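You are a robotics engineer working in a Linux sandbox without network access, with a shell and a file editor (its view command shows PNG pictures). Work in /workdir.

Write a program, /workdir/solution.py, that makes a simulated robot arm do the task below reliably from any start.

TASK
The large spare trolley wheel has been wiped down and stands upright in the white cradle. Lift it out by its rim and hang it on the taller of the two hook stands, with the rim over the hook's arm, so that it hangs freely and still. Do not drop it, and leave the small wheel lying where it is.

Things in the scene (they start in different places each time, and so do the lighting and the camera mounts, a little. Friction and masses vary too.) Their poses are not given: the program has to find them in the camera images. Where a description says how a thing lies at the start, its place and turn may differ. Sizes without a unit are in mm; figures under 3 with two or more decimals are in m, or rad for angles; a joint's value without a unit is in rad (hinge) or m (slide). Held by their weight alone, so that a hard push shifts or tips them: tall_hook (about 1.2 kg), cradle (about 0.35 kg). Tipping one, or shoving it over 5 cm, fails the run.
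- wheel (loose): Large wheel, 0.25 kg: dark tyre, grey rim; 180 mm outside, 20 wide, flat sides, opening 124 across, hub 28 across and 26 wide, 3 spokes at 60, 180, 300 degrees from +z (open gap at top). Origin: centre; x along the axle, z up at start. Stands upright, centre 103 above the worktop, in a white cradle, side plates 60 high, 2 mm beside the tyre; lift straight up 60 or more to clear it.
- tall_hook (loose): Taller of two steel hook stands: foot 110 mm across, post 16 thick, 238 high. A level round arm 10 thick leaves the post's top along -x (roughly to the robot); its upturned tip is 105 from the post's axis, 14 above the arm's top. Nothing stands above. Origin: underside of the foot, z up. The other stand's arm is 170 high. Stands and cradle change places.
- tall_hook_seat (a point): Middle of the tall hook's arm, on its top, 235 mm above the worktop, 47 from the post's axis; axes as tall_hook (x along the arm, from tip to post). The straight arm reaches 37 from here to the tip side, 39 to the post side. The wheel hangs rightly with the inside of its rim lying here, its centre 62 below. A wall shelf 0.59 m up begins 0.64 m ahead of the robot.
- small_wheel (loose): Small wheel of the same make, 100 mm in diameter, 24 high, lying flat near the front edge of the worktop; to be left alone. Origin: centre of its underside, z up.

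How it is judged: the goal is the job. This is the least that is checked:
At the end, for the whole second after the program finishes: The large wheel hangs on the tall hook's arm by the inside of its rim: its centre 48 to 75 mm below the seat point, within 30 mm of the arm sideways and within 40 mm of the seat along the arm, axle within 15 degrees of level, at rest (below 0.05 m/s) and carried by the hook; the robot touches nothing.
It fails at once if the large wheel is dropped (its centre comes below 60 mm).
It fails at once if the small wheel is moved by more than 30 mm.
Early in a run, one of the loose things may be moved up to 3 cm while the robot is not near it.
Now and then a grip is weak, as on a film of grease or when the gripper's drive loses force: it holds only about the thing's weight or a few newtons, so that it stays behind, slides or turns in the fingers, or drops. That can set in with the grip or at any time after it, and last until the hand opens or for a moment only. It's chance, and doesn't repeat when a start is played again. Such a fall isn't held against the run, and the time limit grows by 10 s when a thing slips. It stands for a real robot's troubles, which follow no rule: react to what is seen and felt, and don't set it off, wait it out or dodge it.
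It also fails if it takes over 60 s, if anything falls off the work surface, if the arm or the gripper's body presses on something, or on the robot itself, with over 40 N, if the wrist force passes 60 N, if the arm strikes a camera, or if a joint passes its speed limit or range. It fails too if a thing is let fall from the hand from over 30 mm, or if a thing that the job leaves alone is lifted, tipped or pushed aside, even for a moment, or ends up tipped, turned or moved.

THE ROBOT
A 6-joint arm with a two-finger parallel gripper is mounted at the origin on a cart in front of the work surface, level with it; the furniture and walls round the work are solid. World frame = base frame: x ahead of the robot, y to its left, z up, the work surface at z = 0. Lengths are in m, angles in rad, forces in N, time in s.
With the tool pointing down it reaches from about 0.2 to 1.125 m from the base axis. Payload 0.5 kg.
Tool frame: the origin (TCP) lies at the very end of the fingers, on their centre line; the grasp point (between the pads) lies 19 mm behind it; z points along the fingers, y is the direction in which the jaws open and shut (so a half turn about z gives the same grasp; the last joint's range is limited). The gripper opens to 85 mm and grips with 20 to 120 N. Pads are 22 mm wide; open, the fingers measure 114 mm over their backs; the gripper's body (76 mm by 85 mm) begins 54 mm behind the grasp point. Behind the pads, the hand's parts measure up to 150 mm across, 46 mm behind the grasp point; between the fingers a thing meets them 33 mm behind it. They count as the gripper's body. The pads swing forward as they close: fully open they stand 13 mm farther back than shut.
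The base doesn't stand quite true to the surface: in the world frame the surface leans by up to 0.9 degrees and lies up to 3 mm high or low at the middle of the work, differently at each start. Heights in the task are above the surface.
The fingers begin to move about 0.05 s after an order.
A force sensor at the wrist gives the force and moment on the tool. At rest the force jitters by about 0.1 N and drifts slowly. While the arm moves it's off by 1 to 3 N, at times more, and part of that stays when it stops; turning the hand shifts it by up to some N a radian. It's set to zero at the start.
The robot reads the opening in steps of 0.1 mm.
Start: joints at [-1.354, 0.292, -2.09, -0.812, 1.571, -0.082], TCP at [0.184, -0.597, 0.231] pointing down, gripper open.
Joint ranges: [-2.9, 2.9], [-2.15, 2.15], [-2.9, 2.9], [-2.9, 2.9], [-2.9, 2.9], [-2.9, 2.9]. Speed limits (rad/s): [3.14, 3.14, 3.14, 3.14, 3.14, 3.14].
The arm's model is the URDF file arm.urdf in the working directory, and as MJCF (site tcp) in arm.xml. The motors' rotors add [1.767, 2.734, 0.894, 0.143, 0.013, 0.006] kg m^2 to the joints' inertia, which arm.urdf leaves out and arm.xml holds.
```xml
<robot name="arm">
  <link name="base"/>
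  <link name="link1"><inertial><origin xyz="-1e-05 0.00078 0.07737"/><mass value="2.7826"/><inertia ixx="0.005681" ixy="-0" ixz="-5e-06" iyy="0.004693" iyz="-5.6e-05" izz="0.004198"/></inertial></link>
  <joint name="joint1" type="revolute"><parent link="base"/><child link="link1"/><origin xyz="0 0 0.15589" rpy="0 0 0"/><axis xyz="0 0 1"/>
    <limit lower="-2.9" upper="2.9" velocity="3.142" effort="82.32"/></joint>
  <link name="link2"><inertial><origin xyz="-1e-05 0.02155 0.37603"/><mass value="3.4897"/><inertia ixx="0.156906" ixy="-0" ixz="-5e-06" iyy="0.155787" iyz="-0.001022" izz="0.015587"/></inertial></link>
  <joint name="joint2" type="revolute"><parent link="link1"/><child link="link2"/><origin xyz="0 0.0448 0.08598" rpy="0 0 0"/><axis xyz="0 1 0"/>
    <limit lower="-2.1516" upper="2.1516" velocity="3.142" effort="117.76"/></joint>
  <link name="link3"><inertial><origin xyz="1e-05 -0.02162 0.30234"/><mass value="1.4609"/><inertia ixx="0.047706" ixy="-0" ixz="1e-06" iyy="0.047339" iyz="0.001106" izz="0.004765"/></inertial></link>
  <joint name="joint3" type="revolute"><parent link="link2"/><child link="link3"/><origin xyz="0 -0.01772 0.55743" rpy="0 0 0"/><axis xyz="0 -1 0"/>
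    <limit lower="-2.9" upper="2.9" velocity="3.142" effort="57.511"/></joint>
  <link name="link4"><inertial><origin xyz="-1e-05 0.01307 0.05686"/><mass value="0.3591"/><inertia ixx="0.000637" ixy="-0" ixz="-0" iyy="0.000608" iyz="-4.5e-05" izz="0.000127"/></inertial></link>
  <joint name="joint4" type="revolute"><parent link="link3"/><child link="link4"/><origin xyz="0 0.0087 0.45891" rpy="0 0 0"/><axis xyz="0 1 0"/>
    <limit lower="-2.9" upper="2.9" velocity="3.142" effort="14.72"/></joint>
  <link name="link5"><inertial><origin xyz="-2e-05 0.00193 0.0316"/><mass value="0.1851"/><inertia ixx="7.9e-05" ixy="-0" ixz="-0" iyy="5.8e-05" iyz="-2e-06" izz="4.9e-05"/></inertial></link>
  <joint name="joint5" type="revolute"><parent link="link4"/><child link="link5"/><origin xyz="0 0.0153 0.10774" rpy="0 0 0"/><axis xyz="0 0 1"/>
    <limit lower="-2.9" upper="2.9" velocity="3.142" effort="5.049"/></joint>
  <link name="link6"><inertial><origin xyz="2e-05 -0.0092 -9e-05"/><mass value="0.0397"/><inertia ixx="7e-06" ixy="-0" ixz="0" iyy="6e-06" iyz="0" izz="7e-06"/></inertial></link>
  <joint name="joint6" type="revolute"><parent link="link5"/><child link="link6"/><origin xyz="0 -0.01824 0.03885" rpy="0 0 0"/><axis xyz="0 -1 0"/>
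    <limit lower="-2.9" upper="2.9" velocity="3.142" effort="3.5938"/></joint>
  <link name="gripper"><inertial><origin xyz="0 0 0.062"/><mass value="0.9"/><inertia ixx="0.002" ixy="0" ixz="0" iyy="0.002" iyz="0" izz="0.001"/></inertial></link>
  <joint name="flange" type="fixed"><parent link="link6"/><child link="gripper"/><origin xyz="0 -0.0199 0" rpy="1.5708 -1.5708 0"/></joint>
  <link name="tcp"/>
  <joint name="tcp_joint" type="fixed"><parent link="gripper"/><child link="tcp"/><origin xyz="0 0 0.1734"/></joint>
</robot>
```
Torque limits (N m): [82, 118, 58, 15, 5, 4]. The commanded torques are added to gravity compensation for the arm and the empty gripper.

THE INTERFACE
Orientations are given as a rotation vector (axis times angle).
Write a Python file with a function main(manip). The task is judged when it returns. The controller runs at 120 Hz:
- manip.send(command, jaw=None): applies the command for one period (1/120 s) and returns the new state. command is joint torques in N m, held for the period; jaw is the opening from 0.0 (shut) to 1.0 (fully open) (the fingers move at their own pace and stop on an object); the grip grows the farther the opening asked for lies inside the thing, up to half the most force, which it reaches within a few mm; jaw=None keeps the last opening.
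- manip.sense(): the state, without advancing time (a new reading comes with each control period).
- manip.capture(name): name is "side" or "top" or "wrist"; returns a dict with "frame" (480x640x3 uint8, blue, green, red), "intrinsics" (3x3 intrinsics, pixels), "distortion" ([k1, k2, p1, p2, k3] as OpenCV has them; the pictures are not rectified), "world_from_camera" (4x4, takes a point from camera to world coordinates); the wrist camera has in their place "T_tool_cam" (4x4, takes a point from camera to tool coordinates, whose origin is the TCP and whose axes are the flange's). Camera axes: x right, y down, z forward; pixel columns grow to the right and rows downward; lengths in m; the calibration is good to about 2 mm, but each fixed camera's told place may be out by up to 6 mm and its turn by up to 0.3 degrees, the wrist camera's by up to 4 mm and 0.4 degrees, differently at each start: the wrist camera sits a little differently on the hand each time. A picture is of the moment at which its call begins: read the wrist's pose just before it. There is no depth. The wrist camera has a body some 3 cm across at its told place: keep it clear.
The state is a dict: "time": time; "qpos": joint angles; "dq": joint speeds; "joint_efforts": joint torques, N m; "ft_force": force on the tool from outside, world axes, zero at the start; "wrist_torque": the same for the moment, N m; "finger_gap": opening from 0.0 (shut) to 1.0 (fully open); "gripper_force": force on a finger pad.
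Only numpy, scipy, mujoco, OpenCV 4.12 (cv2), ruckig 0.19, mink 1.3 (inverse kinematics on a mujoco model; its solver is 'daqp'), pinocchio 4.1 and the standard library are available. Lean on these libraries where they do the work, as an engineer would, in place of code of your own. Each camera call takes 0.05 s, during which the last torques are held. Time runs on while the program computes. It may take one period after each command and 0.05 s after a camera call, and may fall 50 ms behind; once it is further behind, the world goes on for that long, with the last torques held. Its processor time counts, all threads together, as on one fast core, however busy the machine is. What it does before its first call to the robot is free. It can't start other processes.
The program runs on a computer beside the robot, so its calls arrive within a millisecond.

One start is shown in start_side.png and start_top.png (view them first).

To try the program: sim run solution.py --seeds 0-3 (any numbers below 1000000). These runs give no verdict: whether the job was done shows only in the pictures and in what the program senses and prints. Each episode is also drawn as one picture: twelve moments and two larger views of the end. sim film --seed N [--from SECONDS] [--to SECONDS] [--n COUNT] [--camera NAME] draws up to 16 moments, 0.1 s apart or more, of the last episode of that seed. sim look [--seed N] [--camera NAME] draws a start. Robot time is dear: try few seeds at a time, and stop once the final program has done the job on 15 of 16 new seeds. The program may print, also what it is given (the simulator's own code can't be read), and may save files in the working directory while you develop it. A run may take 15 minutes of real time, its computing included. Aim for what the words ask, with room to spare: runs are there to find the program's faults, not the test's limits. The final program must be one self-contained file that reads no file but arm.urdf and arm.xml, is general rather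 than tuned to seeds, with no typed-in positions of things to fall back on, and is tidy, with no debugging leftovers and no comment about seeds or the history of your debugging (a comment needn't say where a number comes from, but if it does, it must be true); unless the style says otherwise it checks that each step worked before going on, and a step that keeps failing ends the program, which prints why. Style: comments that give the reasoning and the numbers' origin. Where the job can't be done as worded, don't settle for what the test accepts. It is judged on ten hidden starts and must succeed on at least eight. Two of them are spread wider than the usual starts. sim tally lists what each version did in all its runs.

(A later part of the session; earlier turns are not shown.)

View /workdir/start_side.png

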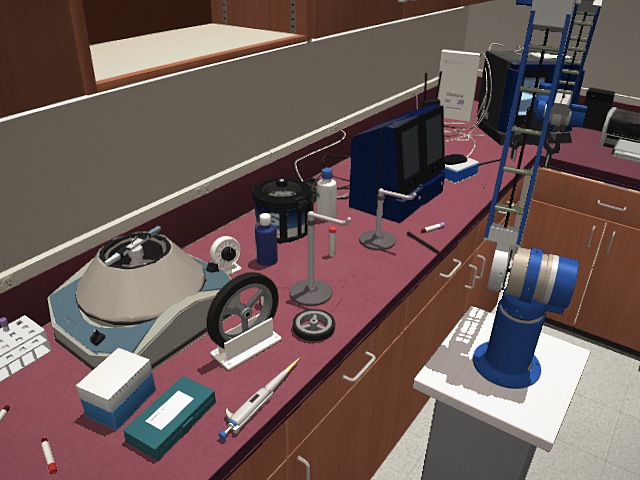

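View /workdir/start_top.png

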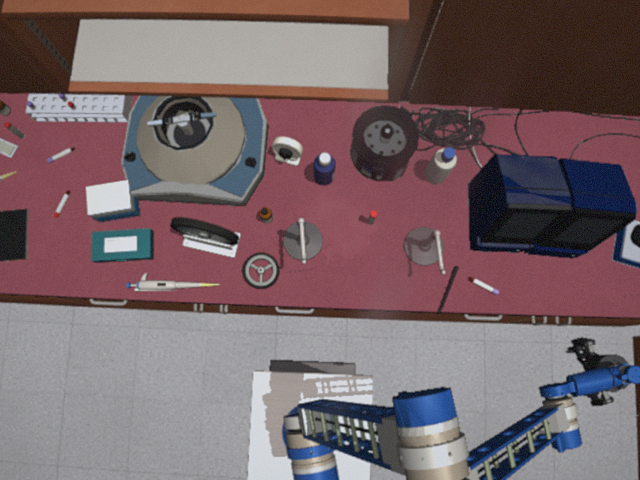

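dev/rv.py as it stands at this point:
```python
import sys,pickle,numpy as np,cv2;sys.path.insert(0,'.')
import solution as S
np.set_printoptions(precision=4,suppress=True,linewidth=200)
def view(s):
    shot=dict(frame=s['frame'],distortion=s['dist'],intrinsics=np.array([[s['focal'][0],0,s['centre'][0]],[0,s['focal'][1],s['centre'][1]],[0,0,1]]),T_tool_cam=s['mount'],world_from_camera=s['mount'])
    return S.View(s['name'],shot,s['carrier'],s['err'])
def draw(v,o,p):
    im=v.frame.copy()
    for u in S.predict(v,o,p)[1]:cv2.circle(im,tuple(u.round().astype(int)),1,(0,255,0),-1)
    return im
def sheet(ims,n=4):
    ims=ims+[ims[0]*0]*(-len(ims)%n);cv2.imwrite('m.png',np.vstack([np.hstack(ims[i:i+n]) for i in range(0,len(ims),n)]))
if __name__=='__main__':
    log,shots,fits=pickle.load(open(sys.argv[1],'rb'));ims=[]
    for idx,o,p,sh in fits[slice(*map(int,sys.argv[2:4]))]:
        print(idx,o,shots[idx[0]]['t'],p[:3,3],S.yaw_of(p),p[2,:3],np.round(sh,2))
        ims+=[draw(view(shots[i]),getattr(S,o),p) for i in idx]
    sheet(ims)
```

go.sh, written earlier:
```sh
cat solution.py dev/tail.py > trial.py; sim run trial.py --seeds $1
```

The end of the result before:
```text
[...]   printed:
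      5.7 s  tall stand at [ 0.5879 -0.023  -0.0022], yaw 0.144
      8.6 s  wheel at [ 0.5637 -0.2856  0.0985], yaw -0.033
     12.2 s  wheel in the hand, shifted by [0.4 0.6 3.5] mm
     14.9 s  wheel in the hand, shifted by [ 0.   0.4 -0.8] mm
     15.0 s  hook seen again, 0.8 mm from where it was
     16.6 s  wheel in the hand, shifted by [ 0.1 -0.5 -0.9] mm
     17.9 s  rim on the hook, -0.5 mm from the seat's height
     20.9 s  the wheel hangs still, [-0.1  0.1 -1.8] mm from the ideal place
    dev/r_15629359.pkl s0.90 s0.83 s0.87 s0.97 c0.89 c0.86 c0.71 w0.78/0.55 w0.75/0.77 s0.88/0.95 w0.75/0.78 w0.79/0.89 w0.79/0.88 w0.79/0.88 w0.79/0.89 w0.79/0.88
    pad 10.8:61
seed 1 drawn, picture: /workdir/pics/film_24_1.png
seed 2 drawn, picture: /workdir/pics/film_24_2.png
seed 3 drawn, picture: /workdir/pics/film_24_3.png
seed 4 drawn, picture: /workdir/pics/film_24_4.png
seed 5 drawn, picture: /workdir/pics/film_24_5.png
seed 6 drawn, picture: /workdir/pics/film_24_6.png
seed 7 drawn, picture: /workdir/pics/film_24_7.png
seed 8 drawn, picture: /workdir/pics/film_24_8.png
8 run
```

```bash
cd /workdir; python - <<'E'
import pickle,numpy as np,cv2
np.set_printoptions(precision=3,suppress=True,linewidth=200)
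log,sh,_=pickle.load(open('dev/r_15628685.pkl','rb'))
k=(log[:,0]>14.8)&(log[:,0]<15.35);print(log[k][::2][:,[0,13,14,15,16,17,18,19,20,21]])
E
sh dev/go.sh 9-16 | grep -v "in the hand, shifted by \[[- ]*[0-3]\.[0-9 ] *[- ]*[01]\.[0-9 ] *[- ]*[0-3]\.\|drawn\|printed"
```

View /workdir/pics/film_24_6.png

```text
[[14.808  0.212 -1.251  0.385 -0.072 -0.025  0.039  0.301  0.     0.   ]
 [14.825  0.314 -1.284  0.505 -0.098 -0.026  0.046  0.273  0.     0.   ]
 [14.842  0.181 -1.903 -0.395 -0.163 -0.238  0.034  0.243  1.047  0.   ]
 [14.858  0.901 -0.39   4.551  0.098  0.063  0.014  0.221 60.597  0.   ]
 [14.875 -0.108 -0.207  5.437  0.119  0.165  0.023  0.221 61.038  0.   ]
 [14.892 -0.428 -0.489  4.754  0.09   0.192  0.01   0.221 60.964  0.   ]
 [14.908 -0.485 -0.182  4.757  0.108  0.226  0.022  0.221 60.887  0.   ]
 [14.925 -0.423 -0.419  4.854  0.106  0.225  0.038  0.221 60.914  0.   ]
 [14.942 -0.513 -0.333  4.621  0.102  0.2    0.02   0.221 60.894  0.   ]
 [14.958 -0.382 -0.22   4.824  0.111  0.202  0.025  0.221 60.895  0.   ]
 [14.975 -0.361 -0.325  4.807  0.105  0.217  0.024  0.221 60.895  0.   ]
 [14.992 -0.439 -0.297  4.771  0.096  0.196  0.021  0.221 60.895  0.   ]
 [15.008 -0.307 -0.333  4.583  0.106  0.187  0.018  0.221 60.892  0.   ]
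 [15.025  0.448 -0.776  1.448  0.018  0.061  0.033  0.221 60.487  0.   ]
 [15.042  0.491 -0.828 -2.336 -0.064 -0.065  0.051  0.221 60.062  0.   ]
 [15.058 -0.146 -0.671 -2.943 -0.055  0.014  0.028  0.221 60.046  0.   ]
 [15.075  0.628 -0.91  -2.514 -0.081 -0.052  0.04   0.221 60.045  0.   ]
 [15.092  0.3   -0.712 -2.525 -0.059 -0.051  0.027  0.221 60.047  0.   ]
 [15.108 -0.504 -0.721 -2.867 -0.039  0.04   0.038  0.232 30.61   0.   ]
 [15.125 -0.168 -1.069 -2.822 -0.064  0.017  0.055  0.234 25.007  0.   ]
 [15.142  0.086 -0.892 -2.714 -0.056 -0.008  0.037  0.234 23.152  0.   ]
 [15.158  0.083 -0.824 -2.179 -0.033 -0.018  0.042  0.235 18.909  0.   ]
 [15.175 -0.091 -1.131 -1.795 -0.075 -0.015  0.053  0.235 18.06   0.   ]
 [15.192 -0.586 -1.078 -3.263 -0.054 -0.035  0.029  0.221 48.091  0.   ]
 [15.208 -0.529 -1.221 -3.01  -0.036  0.013  0.036  0.22  63.402  0.   ]
 [15.225 -0.596 -1.365 -2.404 -0.088  0.023  0.044  0.22  63.366  0.   ]
 [15.242 -0.158 -1.128 -2.224 -0.059 -0.019  0.03   0.22  63.366  0.   ]
 [15.258 -0.202 -0.925 -2.456 -0.043 -0.054  0.03   0.22  63.367  0.   ]
 [15.275  0.022 -1.721 -2.66  -0.068 -0.047  0.053  0.22  63.366  0.   ]
 [15.292 -0.056 -1.646 -2.725 -0.08  -0.035  0.048  0.22  63.365  0.   ]
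 [15.308  0.418 -1.411 -2.648 -0.049 -0.04   0.027  0.22  63.366  0.   ]
 [15.325  0.608 -1.392 -2.668 -0.071 -0.033  0.051  0.22  63.366  0.   ]
 [15.342  0.748 -0.906 -2.881 -0.063 -0.044  0.049  0.22  63.366  0.   ]]
seed 9: ran (12.41 s, 0.38 s of it while the program computed)
  peaks (forces smoothed over 0.04 s; joint_speed as a share of its limit): {'wrist_N': 1.92, 'joint_speed': 0.56}
      6.5 s  tall stand at [ 0.5143  0.3599 -0.0045], yaw 0.138
      9.1 s  stopped: a thing is not where the fixed cameras saw it
    dev/r_15677600.pkl s0.88 s0.83 s0.89 s0.80 c0.11
seed 10: ran (26.37 s, 0.62 s of it while the program computed)
  peaks (forces smoothed over 0.04 s; joint_speed as a share of its limit): {'wrist_N': 6.3, 'joint_speed': 0.56}
      6.2 s  the pictures disagree, as when a thing is moved; measuring again
      9.3 s  tall stand at [0.4668 0.2039 0.0012], yaw -0.172
     12.5 s  wheel at [ 0.4971 -0.0726  0.1002], yaw -0.104
     19.2 s  hook seen again, 0.9 mm from where it was
     22.2 s  rim on the hook, -0.8 mm from the seat's height
     25.1 s  the wheel hangs still, [-0.5  0.3 -1. ] mm from the ideal place
    dev/r_15701899.pkl s0.93 s0.76 s0.88 s0.94 s0.89 s0.88 s0.95 s0.96 c0.87 c0.89 c0.89 w0.84/0.71 w0.82/0.85 s0.84/0.86 w0.80/0.85 w0.89/0.93
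    pad 14.6:61
seed 11: ran (25.46 s, 0.6 s of it while the program computed)
  peaks (forces smoothed over 0.04 s; joint_speed as a share of its limit): {'wrist_N': 5.98, 'joint_speed': 0.56}
      5.7 s  the pictures disagree, as when a thing is moved; measuring again
      8.9 s  tall stand at [ 0.5783  0.0124 -0.0026], yaw -0.234
     12.2 s  wheel at [ 0.4343 -0.156   0.0983], yaw -0.102
     18.3 s  hook seen again, 1.2 mm from where it was
     21.2 s  rim on the hook, -0.4 mm from the seat's height
     24.2 s  the wheel hangs still, [ 0.3 -0.3 -0.5] mm from the ideal place
    dev/r_15704185.pkl s0.86 s0.89 s0.85 s0.94 s0.85 s0.89 s0.85 s0.95 c0.89 c0.91 c0.81 w0.75/0.63 w0.76/0.78 s0.95/0.88 w0.75/0.79 w0.85/0.78
    pad 14.3:60
seed 12: ran (22.92 s, 0.57 s of it while the program computed)
  peaks (forces smoothed over 0.04 s; joint_speed as a share of its limit): {'wrist_N': 5.21, 'joint_speed': 0.56}
      6.1 s  tall stand at [ 0.4626  0.2032 -0.0002], yaw -0.163
      8.9 s  wheel at [ 0.5091 -0.0293  0.1032], yaw -0.039
     15.7 s  hook seen again, 0.8 mm from where it was
     18.7 s  rim on the hook, -1.0 mm from the seat's height
     21.6 s  the wheel hangs still, [ 0.5 -0.2 -1.4] mm from the ideal place
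    dev/r_15696084.pkl s0.84 s0.83 s0.88 s0.93 c0.91 c0.95 c0.92 w0.77/0.66 w0.79/0.88 s0.89/0.82 w0.66/0.85 w0.89/0.90 w0.89/0.90 w0.92/0.90 w0.89/0.91 w0.91/0.90
    pad 11.1:60
seed 13: ran (20.62 s, 0.41 s of it while the program computed)
  peaks (forces smoothed over 0.04 s; joint_speed as a share of its limit): {'wrist_N': 3.96, 'joint_speed': 0.56}
      6.1 s  tall stand at [ 0.4994  0.2265 -0.0003], yaw -0.117
      9.0 s  wheel at [0.574  0.0018 0.099 ], yaw 0.325
     15.8 s  hook seen again, 0.6 mm from where it was
     17.3 s  stopped: the wheel is not seen in the hand
    dev/r_15708478.pkl s0.90 s0.86 s0.89 s0.99 c0.91 c0.96 c0.72 w0.89/0.53 w0.71/0.87 s0.88/0.90 w0.47/0.85
    pad 11.1:61
seed 14: ran (6.13 s, 0.36 s of it while the program computed)
  peaks (forces smoothed over 0.04 s; joint_speed as a share of its limit): {'wrist_N': 1.9, 'joint_speed': 0.31}
      2.8 s  stopped: a thing is not where the fixed cameras saw it
    dev/r_15707130.pkl s0.40
seed 15: ran (25.97 s, 0.75 s of it while the program computed)
  peaks (forces smoothed over 0.04 s; joint_speed as a share of its limit): {'wrist_N': 5.52, 'joint_speed': 0.56}
      5.8 s  the pictures disagree, as when a thing is moved; measuring again
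      9.0 s  tall stand at [ 0.5398  0.0069 -0.0041], yaw -0.230
     12.4 s  wheel at [ 0.4626 -0.2134  0.094 ], yaw 0.046
     18.8 s  hook seen again, 1.2 mm from where it was
     21.7 s  rim on the hook, 0.2 mm from the seat's height
     24.7 s  the wheel hangs still, [-0.1  1.  -0.4] mm from the ideal place
    dev/r_15755527.pkl s0.95 s0.97 s0.88 s0.96 s0.87 s0.83 s0.89 s0.96 c0.99 c0.92 c0.78 w0.82/0.53 w0.84/0.79 s0.93/0.80 w0.76/0.81 w0.87/0.93
    pad 14.5:61
seed 16: ran (22.6 s, 0.51 s of it while the program computed)
  peaks (forces smoothed over 0.04 s; joint_speed as a share of its limit): {'wrist_N': 6.13, 'joint_speed': 0.56}
      6.2 s  tall stand at [0.4591 0.2394 0.0001], yaw -0.076
      8.9 s  wheel at [0.4957 0.0569 0.1024], yaw 0.159
     15.5 s  hook seen again, 1.2 mm from where it was
     18.4 s  rim on the hook, -0.2 mm from the seat's height
     21.3 s  the wheel hangs still, [ 0.1 -0.4 -1.1] mm from the ideal place
    dev/r_15744302.pkl s0.92 s0.84 s0.89 s0.94 c0.92 c0.93 c0.90 w0.75/0.83 w0.76/0.88 s0.91/0.83 w0.67/0.83 w0.85/0.99 w0.85/0.98 w0.86/0.98 w0.88/0.99 w0.86/0.99
    pad 11.1:61
8 run
```

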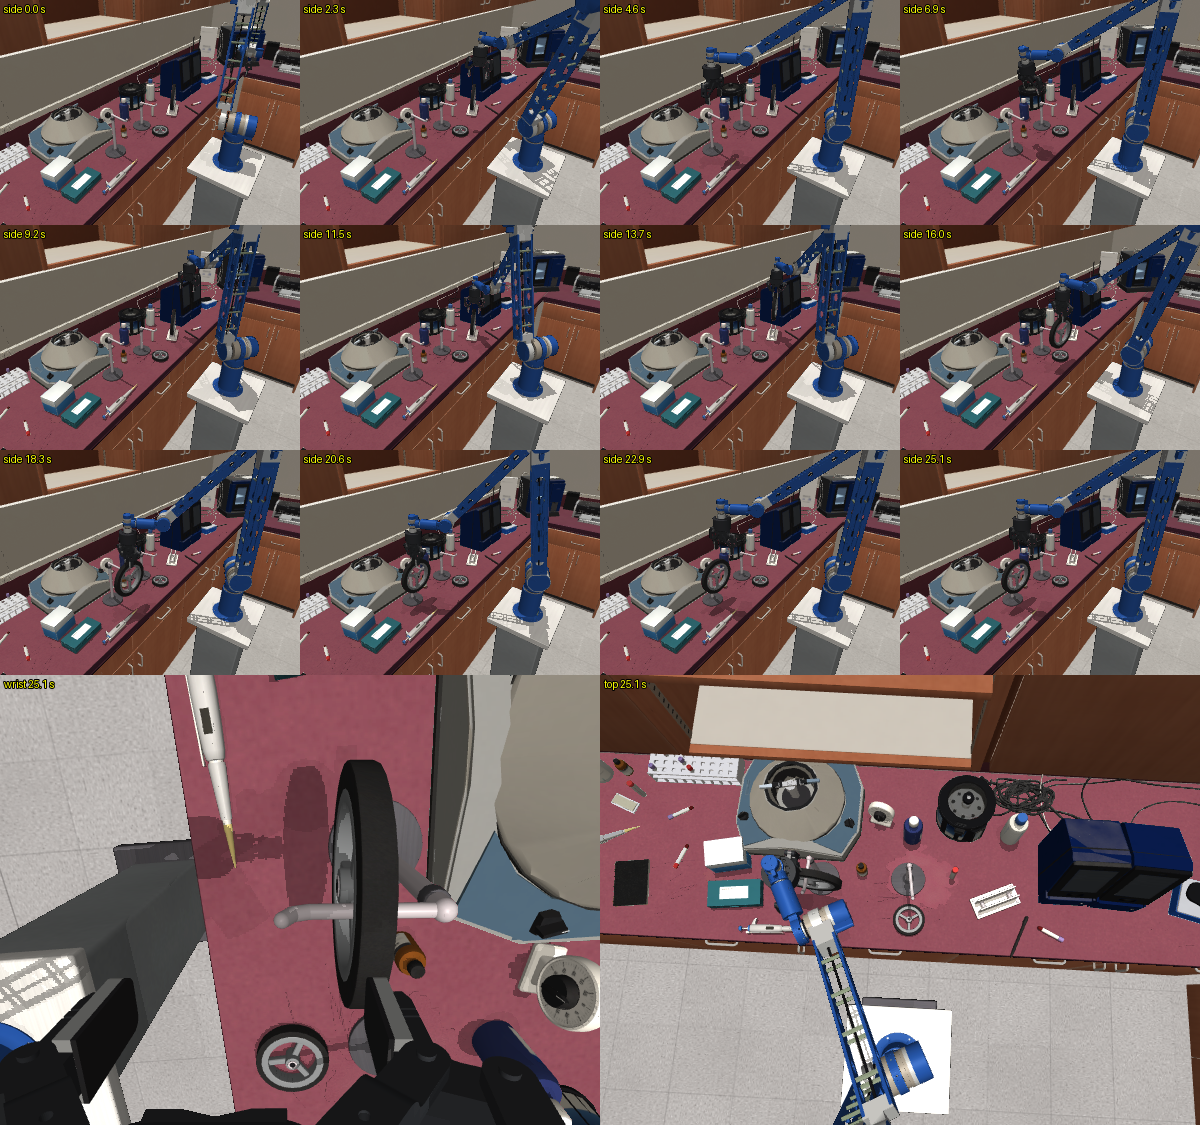

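```bash
cd /workdir; cat > dev/t3.py <<'E'
import sys;sys.path.insert(0,'dev')
from rv import *
ims=[]
for f in sys.argv[1:]:
    log,shots,fits=pickle.load(open(f,'rb'))
    sh=[(v,v.shades()) for v in (view(shots[1]),view(shots[2]))]
    t,s=S.find_stands(sh);sc,w=S.find_cradled_wheel(sh);print(t[:3,3],S.yaw_of(t),sc,w[:3,3],S.yaw_of(w))
    for v,_ in sh:
        v.frame=draw(v,S.stand_outline,t);ims.append(draw(v,S.cradled_outline,w))
    i,o,p,_=fits[-1];ims.append(draw(view(shots[i[0]]),getattr(S,o),p));print(p[:3,3],S.yaw_of(p))
sheet(ims,3)
E
python dev/t3.py dev/r_15677600.pkl dev/r_15707130.pkl dev/r_15708478.pkl
```

View /workdir/m.png

```text
[0.497 0.355 0.   ] 0.14 0.51145756 [ 0.572 -0.464  0.103] -1.1749999999999998
[ 0.5239 -0.4683  0.1005] -1.149394541034811
[ 0.593 -0.333  0.   ] 0.14 1.3652995 [0.456 0.09  0.103] -0.105
[ 0.6082 -0.3373  0.0044] 0.18745035713469393
[0.51  0.251 0.   ] -0.14 1.0293189 [0.57  0.003 0.103] 0.25999999999999995
[0.4554 0.2306 0.1986] -0.11464982248745513
```

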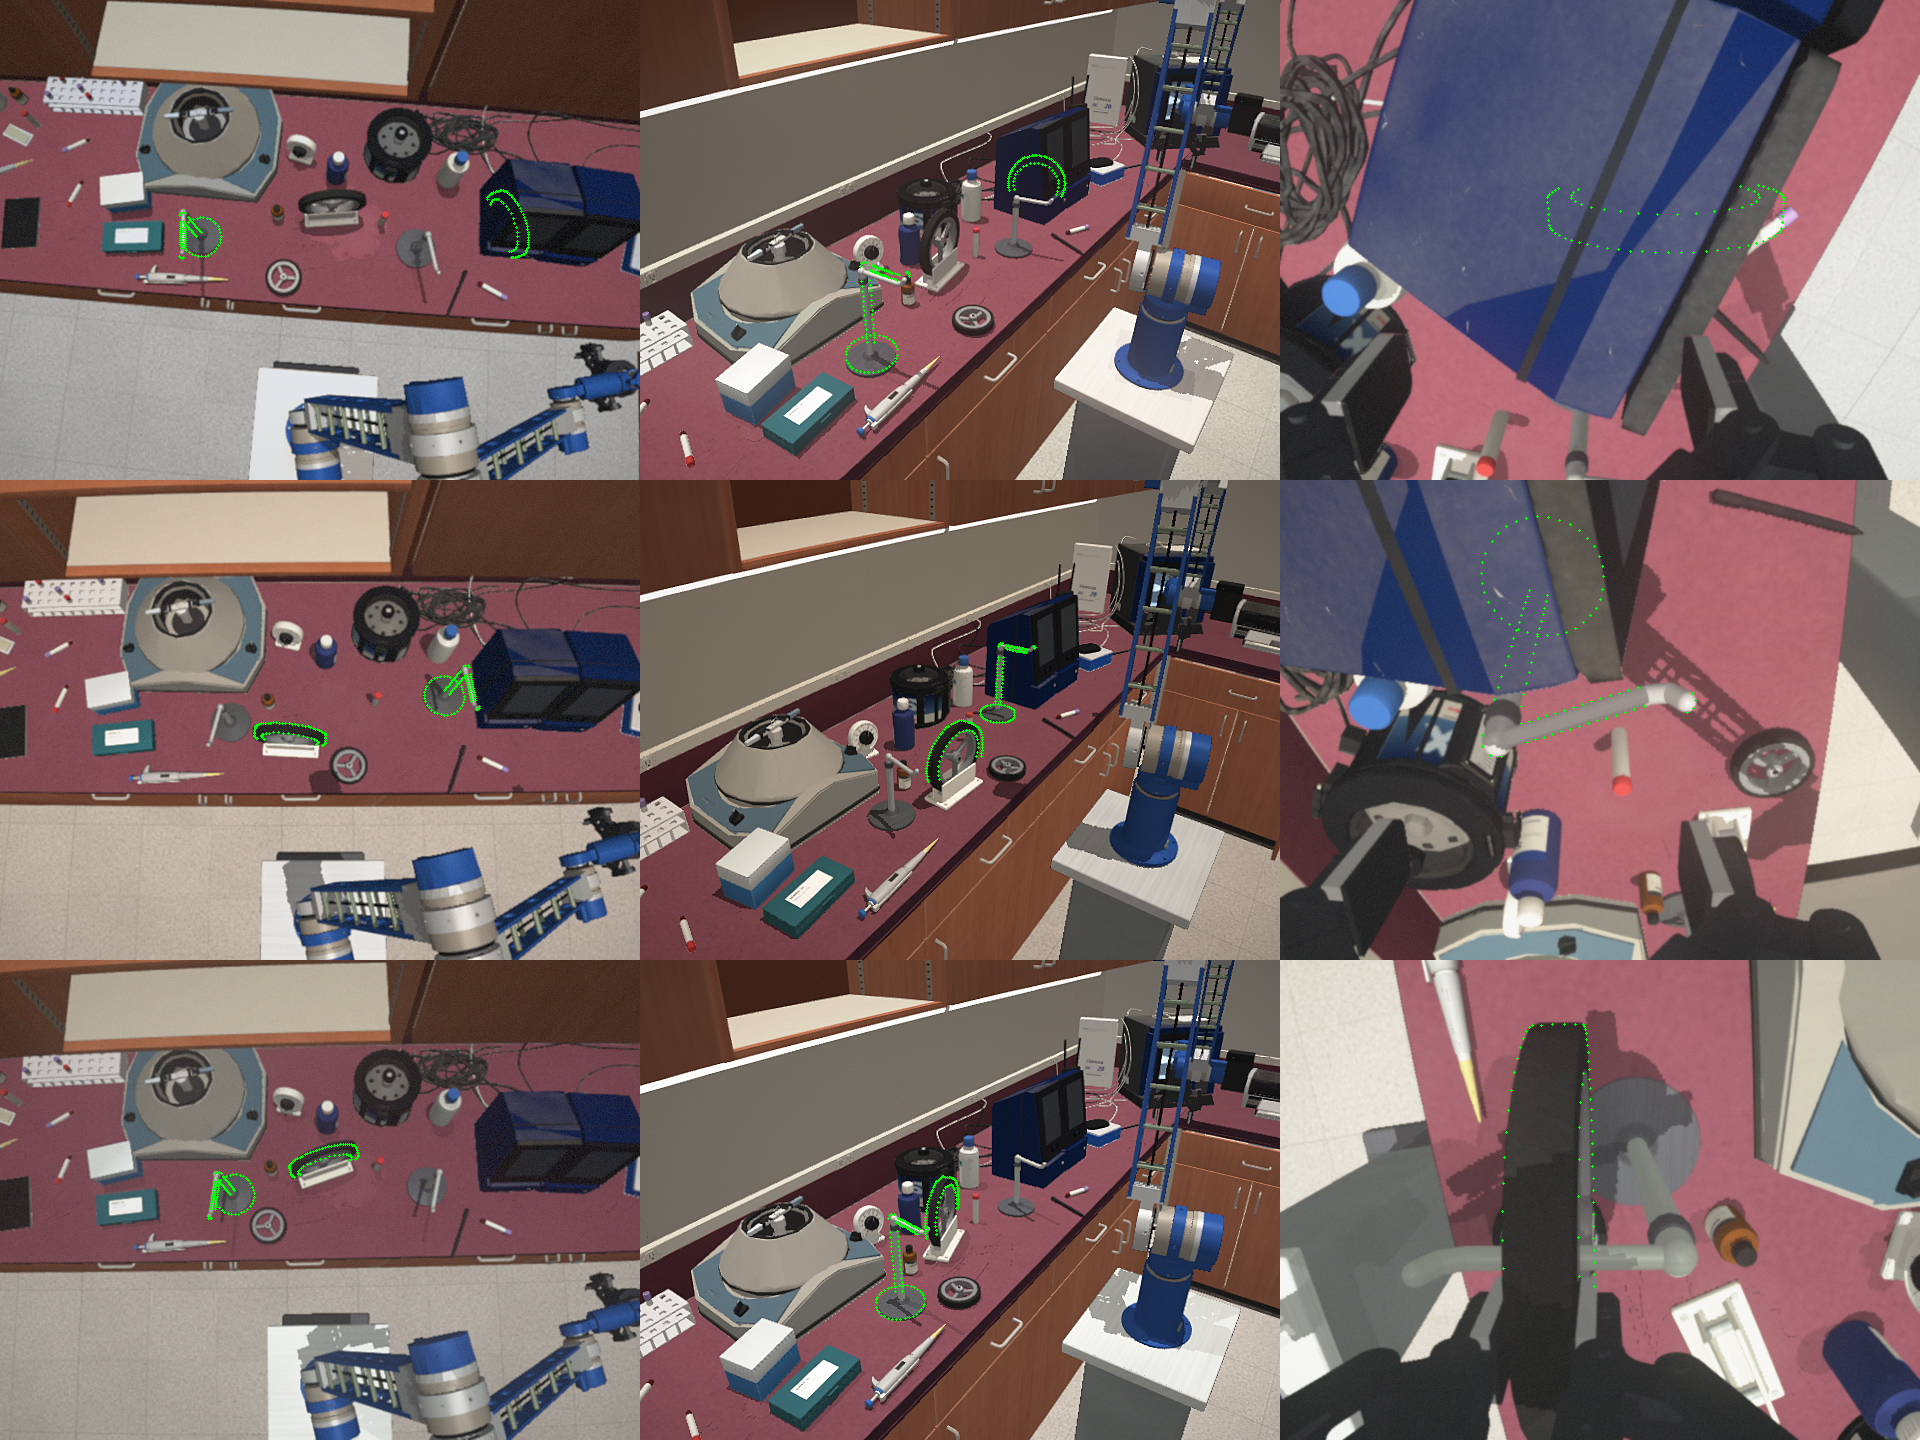

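```bash
cd /workdir; cat > dev/t4.py <<'E'
import sys;sys.path.insert(0,'dev')
from rv import *
log,shots,fits=pickle.load(open('dev/r_15707130.pkl','rb'))
ims=[]
for i in(1,2,3):
    v=view(shots[i]);im=(255*(v.frame/255.)**.6).astype('u1');im=cv2.resize(im,None,fx=2,fy=2,interpolation=cv2.INTER_CUBIC)
    for z,c in((0,(0,255,0)),(.25,(0,255,255))):
        for x in(.5,.6,.7):
            for y in(-.42,-.46):
                u=v.project(np.array([x,y,z]));cv2.circle(im,tuple((u*2).astype(int)),3,c,-1)
    ims.append(im[:640,640:] if i==1 else im[:640,400:1040] if i==2 else im[:640,:640])
sheet(ims,3)
E
python dev/t4.py
```

View /workdir/m.png

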